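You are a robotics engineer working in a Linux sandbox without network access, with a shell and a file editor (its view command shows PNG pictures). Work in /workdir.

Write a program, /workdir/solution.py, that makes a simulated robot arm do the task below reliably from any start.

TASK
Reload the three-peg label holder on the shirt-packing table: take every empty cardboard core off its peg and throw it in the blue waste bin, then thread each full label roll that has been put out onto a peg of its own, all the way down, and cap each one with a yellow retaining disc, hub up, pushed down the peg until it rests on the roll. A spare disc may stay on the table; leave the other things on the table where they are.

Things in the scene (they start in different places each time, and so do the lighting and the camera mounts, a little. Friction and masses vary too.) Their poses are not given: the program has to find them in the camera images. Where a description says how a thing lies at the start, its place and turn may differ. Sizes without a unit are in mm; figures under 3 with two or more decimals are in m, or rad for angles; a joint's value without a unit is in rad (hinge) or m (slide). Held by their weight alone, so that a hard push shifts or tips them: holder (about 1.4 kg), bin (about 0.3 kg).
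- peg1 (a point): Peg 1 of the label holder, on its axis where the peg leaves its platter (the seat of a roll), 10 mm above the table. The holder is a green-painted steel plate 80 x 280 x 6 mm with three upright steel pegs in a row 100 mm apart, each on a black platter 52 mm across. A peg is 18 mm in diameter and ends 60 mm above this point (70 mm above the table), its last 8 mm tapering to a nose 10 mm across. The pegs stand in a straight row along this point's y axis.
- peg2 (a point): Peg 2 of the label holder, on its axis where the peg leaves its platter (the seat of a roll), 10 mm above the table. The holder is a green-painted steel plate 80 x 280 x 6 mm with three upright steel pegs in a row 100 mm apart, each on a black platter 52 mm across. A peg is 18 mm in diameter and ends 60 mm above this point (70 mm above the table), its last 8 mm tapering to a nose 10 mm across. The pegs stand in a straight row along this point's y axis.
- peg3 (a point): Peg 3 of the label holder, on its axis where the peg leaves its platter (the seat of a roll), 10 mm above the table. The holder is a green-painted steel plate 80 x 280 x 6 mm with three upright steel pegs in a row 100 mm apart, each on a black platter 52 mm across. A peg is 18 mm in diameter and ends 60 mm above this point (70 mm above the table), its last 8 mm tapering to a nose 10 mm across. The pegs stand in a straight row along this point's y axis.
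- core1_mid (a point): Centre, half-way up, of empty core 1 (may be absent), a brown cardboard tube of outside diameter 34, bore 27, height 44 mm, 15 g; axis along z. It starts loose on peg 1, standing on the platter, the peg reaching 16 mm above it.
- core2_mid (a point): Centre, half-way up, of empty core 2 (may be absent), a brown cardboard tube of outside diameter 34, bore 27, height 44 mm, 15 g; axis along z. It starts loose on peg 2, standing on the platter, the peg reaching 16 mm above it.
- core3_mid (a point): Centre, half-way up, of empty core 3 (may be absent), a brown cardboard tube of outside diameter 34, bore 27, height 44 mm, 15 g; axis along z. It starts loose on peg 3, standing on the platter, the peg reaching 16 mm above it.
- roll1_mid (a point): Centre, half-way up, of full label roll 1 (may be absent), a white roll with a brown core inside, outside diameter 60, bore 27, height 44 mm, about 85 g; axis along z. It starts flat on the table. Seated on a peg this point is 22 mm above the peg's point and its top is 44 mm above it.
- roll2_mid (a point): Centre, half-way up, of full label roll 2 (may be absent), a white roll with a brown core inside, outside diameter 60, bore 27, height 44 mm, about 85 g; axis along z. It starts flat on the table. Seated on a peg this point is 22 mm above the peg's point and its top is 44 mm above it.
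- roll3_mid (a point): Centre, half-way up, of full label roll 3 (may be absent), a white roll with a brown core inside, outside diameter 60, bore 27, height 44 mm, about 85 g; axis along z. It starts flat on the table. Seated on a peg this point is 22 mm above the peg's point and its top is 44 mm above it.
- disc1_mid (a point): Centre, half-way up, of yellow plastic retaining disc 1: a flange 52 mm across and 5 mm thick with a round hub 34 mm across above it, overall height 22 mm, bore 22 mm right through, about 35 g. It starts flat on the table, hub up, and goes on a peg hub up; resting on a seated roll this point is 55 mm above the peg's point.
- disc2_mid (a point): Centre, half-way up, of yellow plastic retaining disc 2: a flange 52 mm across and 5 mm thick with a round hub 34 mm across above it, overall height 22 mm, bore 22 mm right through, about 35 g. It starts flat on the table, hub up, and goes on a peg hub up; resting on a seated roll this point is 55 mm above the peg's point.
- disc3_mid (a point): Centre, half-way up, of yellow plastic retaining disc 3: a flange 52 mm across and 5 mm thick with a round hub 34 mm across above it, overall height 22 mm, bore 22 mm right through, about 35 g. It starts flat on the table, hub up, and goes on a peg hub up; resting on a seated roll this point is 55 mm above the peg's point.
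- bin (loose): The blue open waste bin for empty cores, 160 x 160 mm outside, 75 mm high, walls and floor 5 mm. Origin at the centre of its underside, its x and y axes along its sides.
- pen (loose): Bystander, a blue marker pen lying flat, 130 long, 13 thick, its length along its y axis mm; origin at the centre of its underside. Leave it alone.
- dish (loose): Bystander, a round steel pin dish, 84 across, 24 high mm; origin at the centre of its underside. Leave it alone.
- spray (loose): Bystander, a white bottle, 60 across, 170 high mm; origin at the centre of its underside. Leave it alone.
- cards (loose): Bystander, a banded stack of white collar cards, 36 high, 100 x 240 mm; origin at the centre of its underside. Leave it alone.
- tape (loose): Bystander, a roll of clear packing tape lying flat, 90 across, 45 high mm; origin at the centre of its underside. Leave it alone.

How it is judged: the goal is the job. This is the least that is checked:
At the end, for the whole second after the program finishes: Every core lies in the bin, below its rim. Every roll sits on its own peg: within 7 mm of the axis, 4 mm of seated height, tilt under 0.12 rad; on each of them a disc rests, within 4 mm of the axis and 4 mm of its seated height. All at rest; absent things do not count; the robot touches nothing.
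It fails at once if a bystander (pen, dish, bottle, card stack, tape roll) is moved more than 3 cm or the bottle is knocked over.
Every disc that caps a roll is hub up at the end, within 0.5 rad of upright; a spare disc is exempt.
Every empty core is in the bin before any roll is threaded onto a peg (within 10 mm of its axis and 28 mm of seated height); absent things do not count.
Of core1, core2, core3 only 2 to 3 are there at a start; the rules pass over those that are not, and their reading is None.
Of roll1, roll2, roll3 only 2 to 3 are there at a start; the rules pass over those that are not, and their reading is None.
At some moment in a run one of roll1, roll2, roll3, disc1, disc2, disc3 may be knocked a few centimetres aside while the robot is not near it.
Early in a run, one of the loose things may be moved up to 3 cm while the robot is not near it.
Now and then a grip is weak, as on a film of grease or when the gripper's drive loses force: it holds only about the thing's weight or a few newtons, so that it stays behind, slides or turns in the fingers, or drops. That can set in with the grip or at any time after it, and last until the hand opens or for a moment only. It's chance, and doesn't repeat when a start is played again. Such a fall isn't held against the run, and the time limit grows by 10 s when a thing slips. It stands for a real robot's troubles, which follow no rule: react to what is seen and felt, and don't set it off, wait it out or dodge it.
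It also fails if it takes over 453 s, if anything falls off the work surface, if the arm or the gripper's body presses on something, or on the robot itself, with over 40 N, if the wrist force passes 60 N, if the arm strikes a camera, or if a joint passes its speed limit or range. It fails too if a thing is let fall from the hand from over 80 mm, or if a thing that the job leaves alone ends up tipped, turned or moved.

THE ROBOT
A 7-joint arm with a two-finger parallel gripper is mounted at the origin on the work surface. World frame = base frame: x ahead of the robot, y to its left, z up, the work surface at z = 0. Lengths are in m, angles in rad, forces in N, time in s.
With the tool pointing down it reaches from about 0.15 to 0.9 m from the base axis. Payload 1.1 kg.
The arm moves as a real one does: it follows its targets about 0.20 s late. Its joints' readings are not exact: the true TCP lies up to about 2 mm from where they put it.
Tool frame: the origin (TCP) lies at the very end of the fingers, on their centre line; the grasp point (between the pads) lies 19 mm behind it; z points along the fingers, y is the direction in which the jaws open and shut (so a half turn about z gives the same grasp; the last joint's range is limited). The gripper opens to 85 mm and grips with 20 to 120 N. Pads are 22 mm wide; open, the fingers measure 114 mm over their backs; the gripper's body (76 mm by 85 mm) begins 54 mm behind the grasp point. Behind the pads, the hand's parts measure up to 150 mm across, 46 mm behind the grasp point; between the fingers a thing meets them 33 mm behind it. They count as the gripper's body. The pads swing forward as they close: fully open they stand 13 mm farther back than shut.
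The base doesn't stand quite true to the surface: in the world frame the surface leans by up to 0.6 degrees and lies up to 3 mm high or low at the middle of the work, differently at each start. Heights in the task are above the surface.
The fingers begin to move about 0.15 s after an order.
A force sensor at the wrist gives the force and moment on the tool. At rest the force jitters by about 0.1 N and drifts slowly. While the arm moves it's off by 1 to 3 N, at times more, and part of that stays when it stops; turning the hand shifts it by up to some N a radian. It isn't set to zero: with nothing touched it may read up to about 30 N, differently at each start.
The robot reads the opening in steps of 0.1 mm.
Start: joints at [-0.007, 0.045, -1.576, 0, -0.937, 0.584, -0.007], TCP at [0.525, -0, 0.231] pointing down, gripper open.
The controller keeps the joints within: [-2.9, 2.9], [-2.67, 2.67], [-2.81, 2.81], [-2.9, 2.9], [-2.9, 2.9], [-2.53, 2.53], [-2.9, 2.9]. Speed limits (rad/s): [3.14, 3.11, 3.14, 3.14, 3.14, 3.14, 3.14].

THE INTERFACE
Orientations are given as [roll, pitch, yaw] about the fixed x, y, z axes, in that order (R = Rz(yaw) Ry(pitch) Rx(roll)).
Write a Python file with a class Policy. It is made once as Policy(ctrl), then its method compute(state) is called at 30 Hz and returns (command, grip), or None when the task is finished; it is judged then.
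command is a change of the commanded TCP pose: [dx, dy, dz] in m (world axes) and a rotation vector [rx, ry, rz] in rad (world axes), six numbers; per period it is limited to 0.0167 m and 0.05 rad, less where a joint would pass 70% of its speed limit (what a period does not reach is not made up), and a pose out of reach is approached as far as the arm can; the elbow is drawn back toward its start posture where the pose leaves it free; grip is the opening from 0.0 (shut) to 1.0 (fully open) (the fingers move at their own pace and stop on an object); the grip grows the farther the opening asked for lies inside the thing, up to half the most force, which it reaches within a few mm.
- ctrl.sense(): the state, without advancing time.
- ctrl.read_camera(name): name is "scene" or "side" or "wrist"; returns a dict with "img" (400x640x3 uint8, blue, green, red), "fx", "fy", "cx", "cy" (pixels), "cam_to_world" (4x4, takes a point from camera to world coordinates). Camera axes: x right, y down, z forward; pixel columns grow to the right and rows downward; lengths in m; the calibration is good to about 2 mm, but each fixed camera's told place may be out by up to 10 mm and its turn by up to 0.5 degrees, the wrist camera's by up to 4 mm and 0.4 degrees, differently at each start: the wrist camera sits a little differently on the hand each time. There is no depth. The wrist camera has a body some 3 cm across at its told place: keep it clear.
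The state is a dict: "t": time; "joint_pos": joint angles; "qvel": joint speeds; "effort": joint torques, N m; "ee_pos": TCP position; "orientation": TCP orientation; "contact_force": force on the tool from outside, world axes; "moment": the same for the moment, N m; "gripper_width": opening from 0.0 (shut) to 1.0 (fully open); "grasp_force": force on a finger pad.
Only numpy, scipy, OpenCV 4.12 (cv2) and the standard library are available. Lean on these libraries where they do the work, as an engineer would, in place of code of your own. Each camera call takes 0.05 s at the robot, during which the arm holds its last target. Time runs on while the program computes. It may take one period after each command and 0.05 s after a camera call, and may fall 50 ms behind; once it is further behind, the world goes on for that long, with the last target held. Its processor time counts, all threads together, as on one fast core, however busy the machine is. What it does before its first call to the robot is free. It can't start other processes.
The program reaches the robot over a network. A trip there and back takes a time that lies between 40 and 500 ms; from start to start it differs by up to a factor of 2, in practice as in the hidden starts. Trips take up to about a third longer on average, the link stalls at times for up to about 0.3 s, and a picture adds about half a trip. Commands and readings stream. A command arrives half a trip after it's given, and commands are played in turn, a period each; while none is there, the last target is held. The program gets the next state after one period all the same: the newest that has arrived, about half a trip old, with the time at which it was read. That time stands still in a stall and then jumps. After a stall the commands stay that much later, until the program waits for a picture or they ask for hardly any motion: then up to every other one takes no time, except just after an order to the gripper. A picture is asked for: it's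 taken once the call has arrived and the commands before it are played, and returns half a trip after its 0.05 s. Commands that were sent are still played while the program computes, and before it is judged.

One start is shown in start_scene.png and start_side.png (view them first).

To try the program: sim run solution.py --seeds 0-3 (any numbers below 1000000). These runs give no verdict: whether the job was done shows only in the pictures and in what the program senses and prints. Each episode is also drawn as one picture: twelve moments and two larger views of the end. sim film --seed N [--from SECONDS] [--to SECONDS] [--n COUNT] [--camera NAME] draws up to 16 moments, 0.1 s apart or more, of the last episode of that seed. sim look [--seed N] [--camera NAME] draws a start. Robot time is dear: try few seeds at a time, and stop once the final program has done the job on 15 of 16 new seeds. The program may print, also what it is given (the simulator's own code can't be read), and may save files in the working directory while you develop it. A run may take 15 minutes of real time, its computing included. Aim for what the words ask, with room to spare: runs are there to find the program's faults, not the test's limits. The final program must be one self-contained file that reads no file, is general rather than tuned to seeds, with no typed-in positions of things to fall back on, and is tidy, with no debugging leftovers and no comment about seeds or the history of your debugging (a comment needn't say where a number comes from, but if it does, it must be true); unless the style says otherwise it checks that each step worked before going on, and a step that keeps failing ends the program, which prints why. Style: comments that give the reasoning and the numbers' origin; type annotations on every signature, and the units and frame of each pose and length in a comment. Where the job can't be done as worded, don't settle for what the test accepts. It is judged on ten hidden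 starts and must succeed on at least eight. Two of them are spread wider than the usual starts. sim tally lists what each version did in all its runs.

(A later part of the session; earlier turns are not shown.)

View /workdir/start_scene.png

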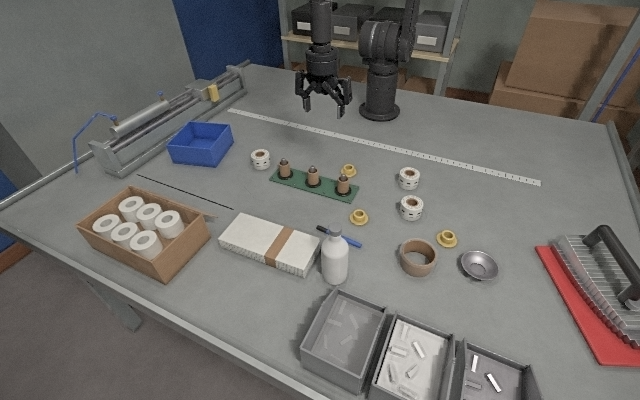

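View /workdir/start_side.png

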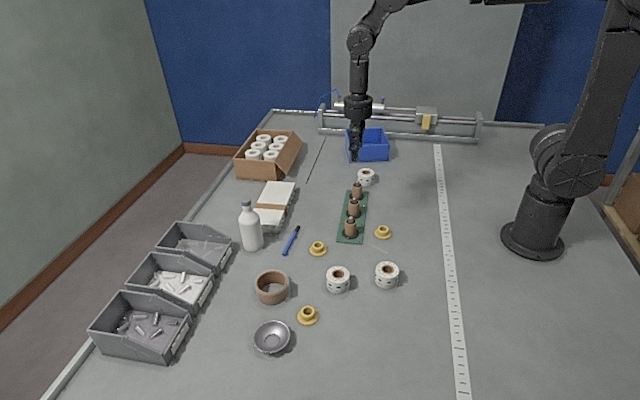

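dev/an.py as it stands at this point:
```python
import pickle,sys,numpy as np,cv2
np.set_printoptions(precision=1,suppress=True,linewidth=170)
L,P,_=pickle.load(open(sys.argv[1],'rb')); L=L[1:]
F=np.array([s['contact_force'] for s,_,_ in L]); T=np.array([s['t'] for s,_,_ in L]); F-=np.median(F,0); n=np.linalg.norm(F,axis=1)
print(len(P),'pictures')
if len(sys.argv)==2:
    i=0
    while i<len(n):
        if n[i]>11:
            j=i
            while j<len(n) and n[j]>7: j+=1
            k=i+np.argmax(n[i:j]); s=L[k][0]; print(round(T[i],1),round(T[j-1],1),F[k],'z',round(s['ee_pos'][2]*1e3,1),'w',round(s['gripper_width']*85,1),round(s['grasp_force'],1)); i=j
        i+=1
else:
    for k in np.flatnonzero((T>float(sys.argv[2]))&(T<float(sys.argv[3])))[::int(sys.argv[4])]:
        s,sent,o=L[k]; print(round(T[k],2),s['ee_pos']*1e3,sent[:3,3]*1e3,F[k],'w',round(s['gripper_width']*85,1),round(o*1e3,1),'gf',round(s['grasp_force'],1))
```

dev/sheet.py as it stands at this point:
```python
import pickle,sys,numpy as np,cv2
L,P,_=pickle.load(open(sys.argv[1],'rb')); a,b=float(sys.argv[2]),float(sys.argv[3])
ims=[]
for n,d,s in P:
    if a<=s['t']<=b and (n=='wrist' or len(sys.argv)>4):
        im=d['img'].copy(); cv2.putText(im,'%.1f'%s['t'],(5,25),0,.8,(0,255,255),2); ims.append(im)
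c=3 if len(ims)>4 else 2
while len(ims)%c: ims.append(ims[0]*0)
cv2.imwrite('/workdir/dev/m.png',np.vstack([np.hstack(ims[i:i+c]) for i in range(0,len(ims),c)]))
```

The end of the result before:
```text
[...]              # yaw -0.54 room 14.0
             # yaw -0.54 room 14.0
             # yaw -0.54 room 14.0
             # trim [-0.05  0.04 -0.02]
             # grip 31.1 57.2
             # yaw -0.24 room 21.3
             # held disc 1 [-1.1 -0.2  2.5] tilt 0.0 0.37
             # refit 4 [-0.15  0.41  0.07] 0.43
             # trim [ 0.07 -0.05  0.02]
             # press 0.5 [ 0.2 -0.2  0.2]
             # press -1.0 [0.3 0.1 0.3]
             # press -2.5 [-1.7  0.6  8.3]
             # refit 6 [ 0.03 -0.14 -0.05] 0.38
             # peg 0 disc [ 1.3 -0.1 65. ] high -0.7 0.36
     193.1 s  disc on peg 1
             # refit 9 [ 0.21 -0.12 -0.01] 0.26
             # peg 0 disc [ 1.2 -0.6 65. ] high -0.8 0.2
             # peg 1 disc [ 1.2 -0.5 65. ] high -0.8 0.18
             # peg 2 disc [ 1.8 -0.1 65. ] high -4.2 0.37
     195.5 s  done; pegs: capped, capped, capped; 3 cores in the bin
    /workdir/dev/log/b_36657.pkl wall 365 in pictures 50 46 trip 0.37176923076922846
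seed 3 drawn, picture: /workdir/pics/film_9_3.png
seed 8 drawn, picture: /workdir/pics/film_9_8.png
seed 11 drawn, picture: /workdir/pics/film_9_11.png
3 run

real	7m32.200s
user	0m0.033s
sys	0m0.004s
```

```bash
cd /workdir; for f in dev/log/b_*; do python3 dev/an.py $f; done; python3 dev/an.py dev/log/b_94981.pkl 185.5 192.5 3;  python3 dev/an.py dev/log/b_94981.pkl 26.5 29.5 3; python3 dev/sheet.py dev/log/b_94981.pkl 37 86
```

View /workdir/dev/m.png

```text
46 pictures
28.2 29.1 [-2.9  0.8 17.3] z 28.9 w 31.2 57.9
41.8 42.6 [-3.4  0.8 14.3] z 29.1 w 31.1 58.1
56.1 57.1 [-3.1 -0.5 19.3] z 29.5 w 31.9 57.7
89.9 90.0 [-7.9  1.  36.4] z 12.2 w 57.9 45.3
109.2 110.3 [-6.7 -2.4 37.2] z 13.7 w 58.5 55.9
126.7 127.8 [-6.7 -4.1 31.8] z 13.0 w 58.0 56.9
145.9 147.0 [-5.  -0.6 29.8] z 7.8 w 31.8 56.8
163.6 164.5 [-4.2 -2.  22. ] z 7.4 w 30.9 57.6
182.8 183.7 [-3.3 -2.9 21. ] z 6.6 w 31.0 57.7
46 pictures
27.4 28.4 [-2.8  0.5 16.7] z 27.0 w 31.1 58.1
42.1 43.0 [-2.7  0.6 18.4] z 27.0 w 31.4 57.8
57.5 58.4 [-3.7  1.  18.7] z 27.2 w 31.8 57.8
92.2 93.2 [-9.4  2.  40.7] z 9.7 w 58.5 55.0
101.8 102.6 [-4.7  0.6 19. ] z 20.8 w 58.0 65.6
110.1 111.0 [-6.9  2.4 32.6] z 12.0 w 57.3 56.7
127.8 128.7 [-5.4 -3.4 29.5] z 10.4 w 57.3 57.4
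145.1 146.0 [-5.1 -0.5 29.2] z 5.1 w 31.1 56.9
162.4 163.3 [-1.3 -0.5 17.2] z 3.6 w 30.9 57.9
180.6 181.5 [-4.2 -1.3 26.2] z 4.8 w 31.1 57.2
48 pictures
29.0 29.0 [-0.6 -0.  14.2] z 28.9 w 31.1 58.1
35.4 35.4 [-2.1  0.5 11.5] z 28.8 w 31.0 58.3
42.0 42.9 [-2.2  0.5 12.8] z 28.8 w 31.0 58.9
58.3 59.4 [-3.   0.2 17. ] z 28.8 w 31.8 57.9
75.3 76.2 [-3.  -1.  16.9] z 28.6 w 31.8 57.9
112.5 113.6 [-6.7  2.9 34.2] z 8.9 w 58.6 56.8
132.6 133.6 [-5.3 -3.2 25.7] z 8.9 w 57.1 59.0
151.6 152.7 [-5.3 -1.9 36.2] z 8.5 w 58.0 55.9
163.1 163.4 [-2.6 -1.3 11.1] z 21.2 w 57.7 65.1
171.7 172.8 [-4.3 -1.3 26.7] z 4.9 w 31.4 57.1
189.9 190.9 [-1.9  0.2 27.4] z 4.4 w 30.9 57.1
200.9 201.8 [-4.6 -0.1 13.5] z 60.8 w 30.8 60.7
210.4 211.5 [-3.  -2.7 22.8] z 4.7 w 31.8 57.4
48 pictures
186.09 [439.   94.9 115.4] [439.4  95.2 115.6] [0.2 0.5 0.3] w 48.0 48.0 gf 0.0
186.19 [438.9  95.  115.5] [440.2  96.2 115.6] [0.2 0.5 0.2] w 48.0 48.0 gf 0.0
186.26 [438.9  95.  115.5] [440.2  96.2 115.6] [0.  0.5 0.3] w 48.0 48.0 gf 0.0
186.36 [438.9  94.9 115.5] [440.2  96.2 115.6] [0.1 0.4 0.2] w 48.0 48.0 gf 0.0
186.46 [438.8  95.  115.5] [440.2  96.2 115.6] [0.2 0.4 0.2] w 48.0 48.0 gf 0.0
186.61 [438.9  95.  115.5] [440.2  96.2 115.6] [0.2 0.6 0.2] w 48.0 48.0 gf 0.0
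186.71 [438.8  95.1 115.5] [440.2  96.2 115.6] [0.3 0.4 0.3] w 48.0 48.0 gf 0.0
186.81 [438.7  95.6 115.5] [440.2  96.2 115.6] [0.1 0.8 0.5] w 48.0 48.0 gf 0.0
186.87 [438.7  95.8 115.5] [439.1  95.9 115.5] [0.  0.5 0.4] w 48.0 48.0 gf 0.0
186.95 [438.7  96.  115.6] [440.2  96.2 115.3] [-0.   0.9  0.3] w 48.0 48.0 gf 0.0
187.09 [439.3  96.2 115.6] [440.2  96.2 111.3] [0.5 0.2 0. ] w 48.0 48.0 gf 0.0
187.19 [439.5  96.2 115.4] [440.3  96.2 103.3] [0.7 0.3 0.2] w 48.0 48.0 gf 0.0
187.28 [439.6  96.2 115.2] [440.3  96.2  92.3] [0.6 0.  0.2] w 48.0 48.0 gf 0.0
187.42 [440.2  96.4 115.4] [440.3  96.2  79.1] [ 0.5 -0.2  0.3] w 48.0 48.0 gf 0.0
187.52 [441.1  96.7 115.3] [440.4  96.2  64.8] [ 0.5 -0.3  0.3] w 48.0 48.0 gf 0.0
187.59 [441.6  96.8 114.5] [440.4  96.2  50.1] [ 0.4  0.2 -0.2] w 48.0 48.0 gf 0.0
187.68 [442.9  97.1 112.6] [440.5  96.1  36. ] [-0.6  0.1  0.7] w 48.0 48.0 gf 0.0
187.78 [444.5  97.5 106.8] [440.5  96.1  23.4] [0.7 0.7 0.3] w 48.0 48.0 gf 0.0
187.87 [443.5  97.3  96.8] [440.6  96.1  13.3] [-1.   0.2  1.1] w 48.0 48.0 gf 0.0
187.97 [442.6  97.1  83.6] [440.6  96.1   6.6] [ 1.3 -0.1  0. ] w 48.0 48.0 gf 0.0
188.07 [442.2  97.   69.5] [440.6  96.1   4.1] [ 1.   0.8 -0.4] w 48.0 48.0 gf 0.0
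188.17 [442.  97.  55.] [440.6  96.1   4.1] [-0.7  0.8 -0.3] w 48.0 48.0 gf 0.0
188.25 [441.9  96.9  43.3] [440.6  96.1   4.1] [-0.3 -1.3 -1.3] w 48.0 48.0 gf 0.0
188.38 [441.8  96.9  27.3] [440.6  96.1   4.1] [1.  0.1 0.2] w 48.0 48.0 gf 0.0
188.48 [441.7  96.9  16.9] [440.6  96.1   4.1] [0.1 1.3 0.8] w 48.0 48.0 gf 0.0
188.62 [441.6  96.9   7.8] [440.6  96.1   4.1] [-0.  -0.2 -0.4] w 48.0 48.0 gf 0.0
188.65 [441.6  96.9   6.7] [440.6  96.1   4.1] [-0.6  0.6 -0.9] w 48.0 48.0 gf 0.0
188.72 [441.8  97.    5.4] [440.6  96.1   4.1] [0.1 0.2 0. ] w 48.0 48.0 gf 0.0
188.9 [442.4  97.    4.8] [440.6  96.1   4.1] [ 0.5  0.4 -0.3] w 48.0 48.0 gf 0.0
189.01 [442.4  96.9   4.6] [440.6  96.1   4.1] [0.5 0.5 0.1] w 48.0 41.0 gf 0.0
189.11 [442.2  96.9   4.4] [440.6  96.1   4.1] [ 0.5  0.3 -0.2] w 48.0 34.0 gf 0.0
189.21 [442.2  96.9   4.3] [440.6  96.1   4.4] [ 0.2  0.  -0. ] w 48.0 32.9 gf 0.0
189.3 [442.2  96.8   4.2] [440.6  96.1   4.8] [ 0.5  0.3 -0.2] w 48.0 31.3 gf 0.0
189.4 [442.2  96.8   4.2] [440.6  96.1   5.1] [0.4 0.2 0. ] w 48.0 29.7 gf 0.0
189.47 [442.2  96.9   4.2] [440.6  96.1   5.4] [ 0.4  0.3 -0.4] w 45.3 28.1 gf 0.0
189.56 [442.2  96.9   4.1] [440.6  96.1   5.6] [ 0.2  0.2 -0.1] w 41.3 27.0 gf 0.0
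189.63 [442.2  96.8   4.1] [440.6  96.1   5.6] [ 0.2  0.3 -0.1] w 38.1 27.0 gf 0.0
189.73 [442.3  96.8   4.2] [440.6  96.1   5.6] [ 0.2  0.4 -0.1] w 34.0 27.0 gf 0.0
189.92 [442.3  96.8   4.3] [440.6  96.1   5.6] [-1.6 -0.  15.1] w 31.9 27.0 gf 28.3
189.96 [442.3  96.9   4.3] [440.6  96.1   5.6] [-2.7 -0.3 22.3] w 31.4 27.0 gf 43.4
190.06 [442.3  96.8   4.4] [440.6  96.1   5.6] [-2.   0.1 27.3] w 30.9 27.0 gf 57.1
190.18 [442.3  96.9   4.4] [440.6  96.1   5.6] [-1.5  0.1 26.7] w 30.9 27.0 gf 57.1
190.32 [442.4  96.9   4.4] [440.6  96.1   6.2] [-1.5  0.2 27. ] w 30.9 27.0 gf 57.1
190.42 [442.4  96.8   4.4] [440.6  96.1  14.2] [-1.4  0.2 27. ] w 30.9 27.0 gf 57.1
190.52 [442.3  96.8   4.4] [440.5  96.1  29.2] [-1.5 -0.  27. ] w 30.9 27.0 gf 57.1
190.6 [442.3  96.8   4.4] [440.5  96.1  48.1] [-1.   0.2 26.5] w 30.9 27.0 gf 57.2
190.6 [442.3  96.8   4.4] [440.4  96.2  68.1] [-1.   0.2 26.5] w 30.9 27.0 gf 57.2
190.69 [442.3  96.8   4.4] [440.3  96.2  86.1] [-1.   0.3 26.5] w 30.9 27.0 gf 57.2
190.9 [442.3  96.9   4.5] [440.3  96.2  99.1] [ 0.8  0.4 11. ] w 30.8 27.0 gf 58.4
190.98 [441.6  96.7   5.4] [440.3  96.2 104.1] [ 0.6 -0.2 -1.2] w 30.8 27.0 gf 59.3
191.08 [437.9  95.9  12. ] [444.4  95.1 104.1] [ 0.1  0.3 -0.7] w 30.8 27.0 gf 59.4
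191.17 [438.9  96.1  26. ] [455.9  92.1 104.1] [ 0.3  1.2 -1.2] w 30.8 27.0 gf 59.4
191.32 [442.1  96.7  55.9] [473.5  87.5 104.2] [-0.3  0.8  0.9] w 30.8 27.0 gf 59.4
191.41 [442.9  96.9  73.5] [495.8  81.7 104.3] [-0.5 -0.7  0.4] w 30.8 27.0 gf 59.4
191.51 [443.1  97.   89.1] [521.4  75.  104.3] [ 0.6 -0.8  1.4] w 30.8 27.0 gf 59.4
191.59 [443.2  96.9  97.6] [549.   67.7 104.4] [-0.6  0.2 -0.1] w 30.8 27.0 gf 59.4
191.69 [444.2  96.4 102.2] [577.3  60.3 104.5] [ 0.2 -0.5  0.6] w 30.8 27.0 gf 59.4
191.75 [447.   95.6 104.3] [605.   53.1 104.6] [-0.9  0.6  0.5] w 30.8 27.0 gf 59.4
191.85 [455.6  92.7 105.6] [630.6  46.4 104.7] [-0.2  2.1  1.2] w 30.8 27.0 gf 59.4
192.0 [481.1  86.1 105.5] [652.9  40.5 104.8] [-0.1 -1.  -1.4] w 30.8 27.0 gf 59.4
192.06 [493.6  82.8 105.5] [670.4  35.9 104.9] [ 0.2 -1.5  0.8] w 30.8 27.0 gf 59.4
192.12 [507.4  79.2 105.6] [682.   32.9 104.9] [-0.2 -0.2  2. ] w 30.8 27.0 gf 59.4
192.22 [533.2  72.5 105.7] [686.1  31.8 104.9] [-0.1  0.2  1.3] w 30.8 27.0 gf 59.4
192.42 [588.2  58.  105.8] [686.1  31.8 104.9] [-0.2  1.6 -0. ] w 30.8 27.0 gf 59.4
48 pictures
26.51 [691.2 -67.9 116.7] [691.4 -67.8 101.9] [ 0.   0.3 -0.1] w 48.0 48.0 gf 0.0
26.6 [691.1 -67.9 116.7] [691.4 -67.8  89.3] [0.1 0.2 0.1] w 48.0 48.0 gf 0.0
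26.68 [691.  -67.9 116.6] [691.5 -67.9  75. ] [ 0.1  0.2 -0.1] w 48.0 48.0 gf 0.0
26.81 [690.8 -67.8 116. ] [691.5 -67.9  60.5] [ 0.4 -0.1  0.1] w 48.0 48.0 gf 0.0
26.91 [691.6 -67.9 113.9] [691.6 -67.9  47.2] [0.4 0.  0.6] w 48.0 48.0 gf 0.0
26.98 [691.7 -68.  109.4] [691.6 -67.9  36.5] [ 0.4 -0.5 -0.3] w 48.0 48.0 gf 0.0
27.08 [691.5 -68.   99.1] [691.6 -67.9  29.9] [ 0.  -0.2 -0.1] w 48.0 48.0 gf 0.0
27.19 [691.1 -67.9  85.1] [691.6 -67.9  28.6] [-0.8 -0.4 -0.8] w 48.0 48.0 gf 0.0
27.28 [691.  -67.9  73.6] [691.6 -67.9  28.6] [-1.7  1.6 -0.3] w 48.0 48.0 gf 0.0
27.38 [690.9 -67.9  59.6] [691.6 -67.9  28.6] [-0.   0.5  0.7] w 48.0 48.0 gf 0.0
27.5 [690.5 -67.8  46.3] [691.6 -67.9  28.6] [-0.1 -0.3 -1.4] w 48.0 48.0 gf 0.0
27.6 [691.1 -67.9  38.6] [691.6 -67.9  28.6] [ 1.1 -0.5 -1.1] w 48.0 48.0 gf 0.0
27.7 [691.  -67.9  32.8] [691.6 -67.9  28.6] [ 0.1 -1.7  0.1] w 48.0 48.0 gf 0.0
27.8 [691.  -67.9  30.1] [691.6 -67.9  28.6] [-0.2 -0.4 -0.1] w 48.0 48.0 gf 0.0
27.9 [691.4 -67.9  29.6] [691.6 -67.9  28.6] [ 0.  -0.3 -0.2] w 48.0 48.0 gf 0.0
28.0 [691.6 -67.9  29.4] [691.6 -67.9  28.6] [-0.  -0.7  0. ] w 48.0 43.3 gf 0.0
28.1 [691.7 -67.9  29.2] [691.6 -67.9  28.6] [-0.2 -0.6  0.1] w 48.0 36.3 gf 0.0
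28.2 [691.8 -67.9  29.1] [691.6 -67.9  28.8] [-0.2 -0.6  0. ] w 48.0 33.5 gf 0.0
28.27 [691.8 -67.9  29. ] [691.6 -67.9  29.1] [-0.4 -0.7  0.2] w 48.0 31.8 gf 0.0
28.37 [691.8 -67.8  28.9] [691.6 -67.9  29.4] [-0.2 -0.4  0.2] w 48.0 30.2 gf 0.0
28.44 [691.8 -67.8  28.8] [691.6 -67.9  29.7] [ 0.1 -0.4  0.1] w 48.0 28.6 gf 0.0
28.54 [691.9 -67.8  28.8] [691.6 -67.9  30.1] [ 0.2 -0.4 -0.1] w 41.7 27.0 gf 0.0
28.7 [691.7 -67.8  28.7] [691.6 -67.9  30.1] [-0.   0.  -0.2] w 34.3 27.0 gf 0.0
28.77 [691.5 -67.7  28.7] [691.6 -67.9  30.1] [ 0.2 -0.2  0.4] w 33.5 27.0 gf 0.1
28.87 [691.4 -67.8  28.8] [691.6 -67.9  30.1] [0.1 0.  6.1] w 32.3 27.0 gf 20.6
28.98 [691.4 -67.8  28.9] [691.6 -67.9  30.1] [-0.5 -0.1 13. ] w 31.1 27.0 gf 58.3
29.09 [690.7 -67.6  28.6] [691.6 -67.9  30.1] [ 0.3 -0.3  0.6] w 30.9 27.0 gf 63.2
29.19 [690.4 -67.6  28.5] [691.6 -67.9  30.1] [-0.4  0.3 -0.2] w 32.4 27.0 gf 1.7
29.19 [690.4 -67.6  28.5] [691.6 -67.9  30.1] [-0.4  0.3 -0.2] w 32.4 27.0 gf 1.7
29.28 [690.2 -67.6  28.4] [691.6 -67.9  30.1] [-0.2  0.   0.1] w 32.4 27.0 gf 0.7
29.48 [690.1 -67.6  28.4] [691.6 -67.9  30.1] [-0.1  0.2  0.2] w 32.4 46.4 gf 0.6
```

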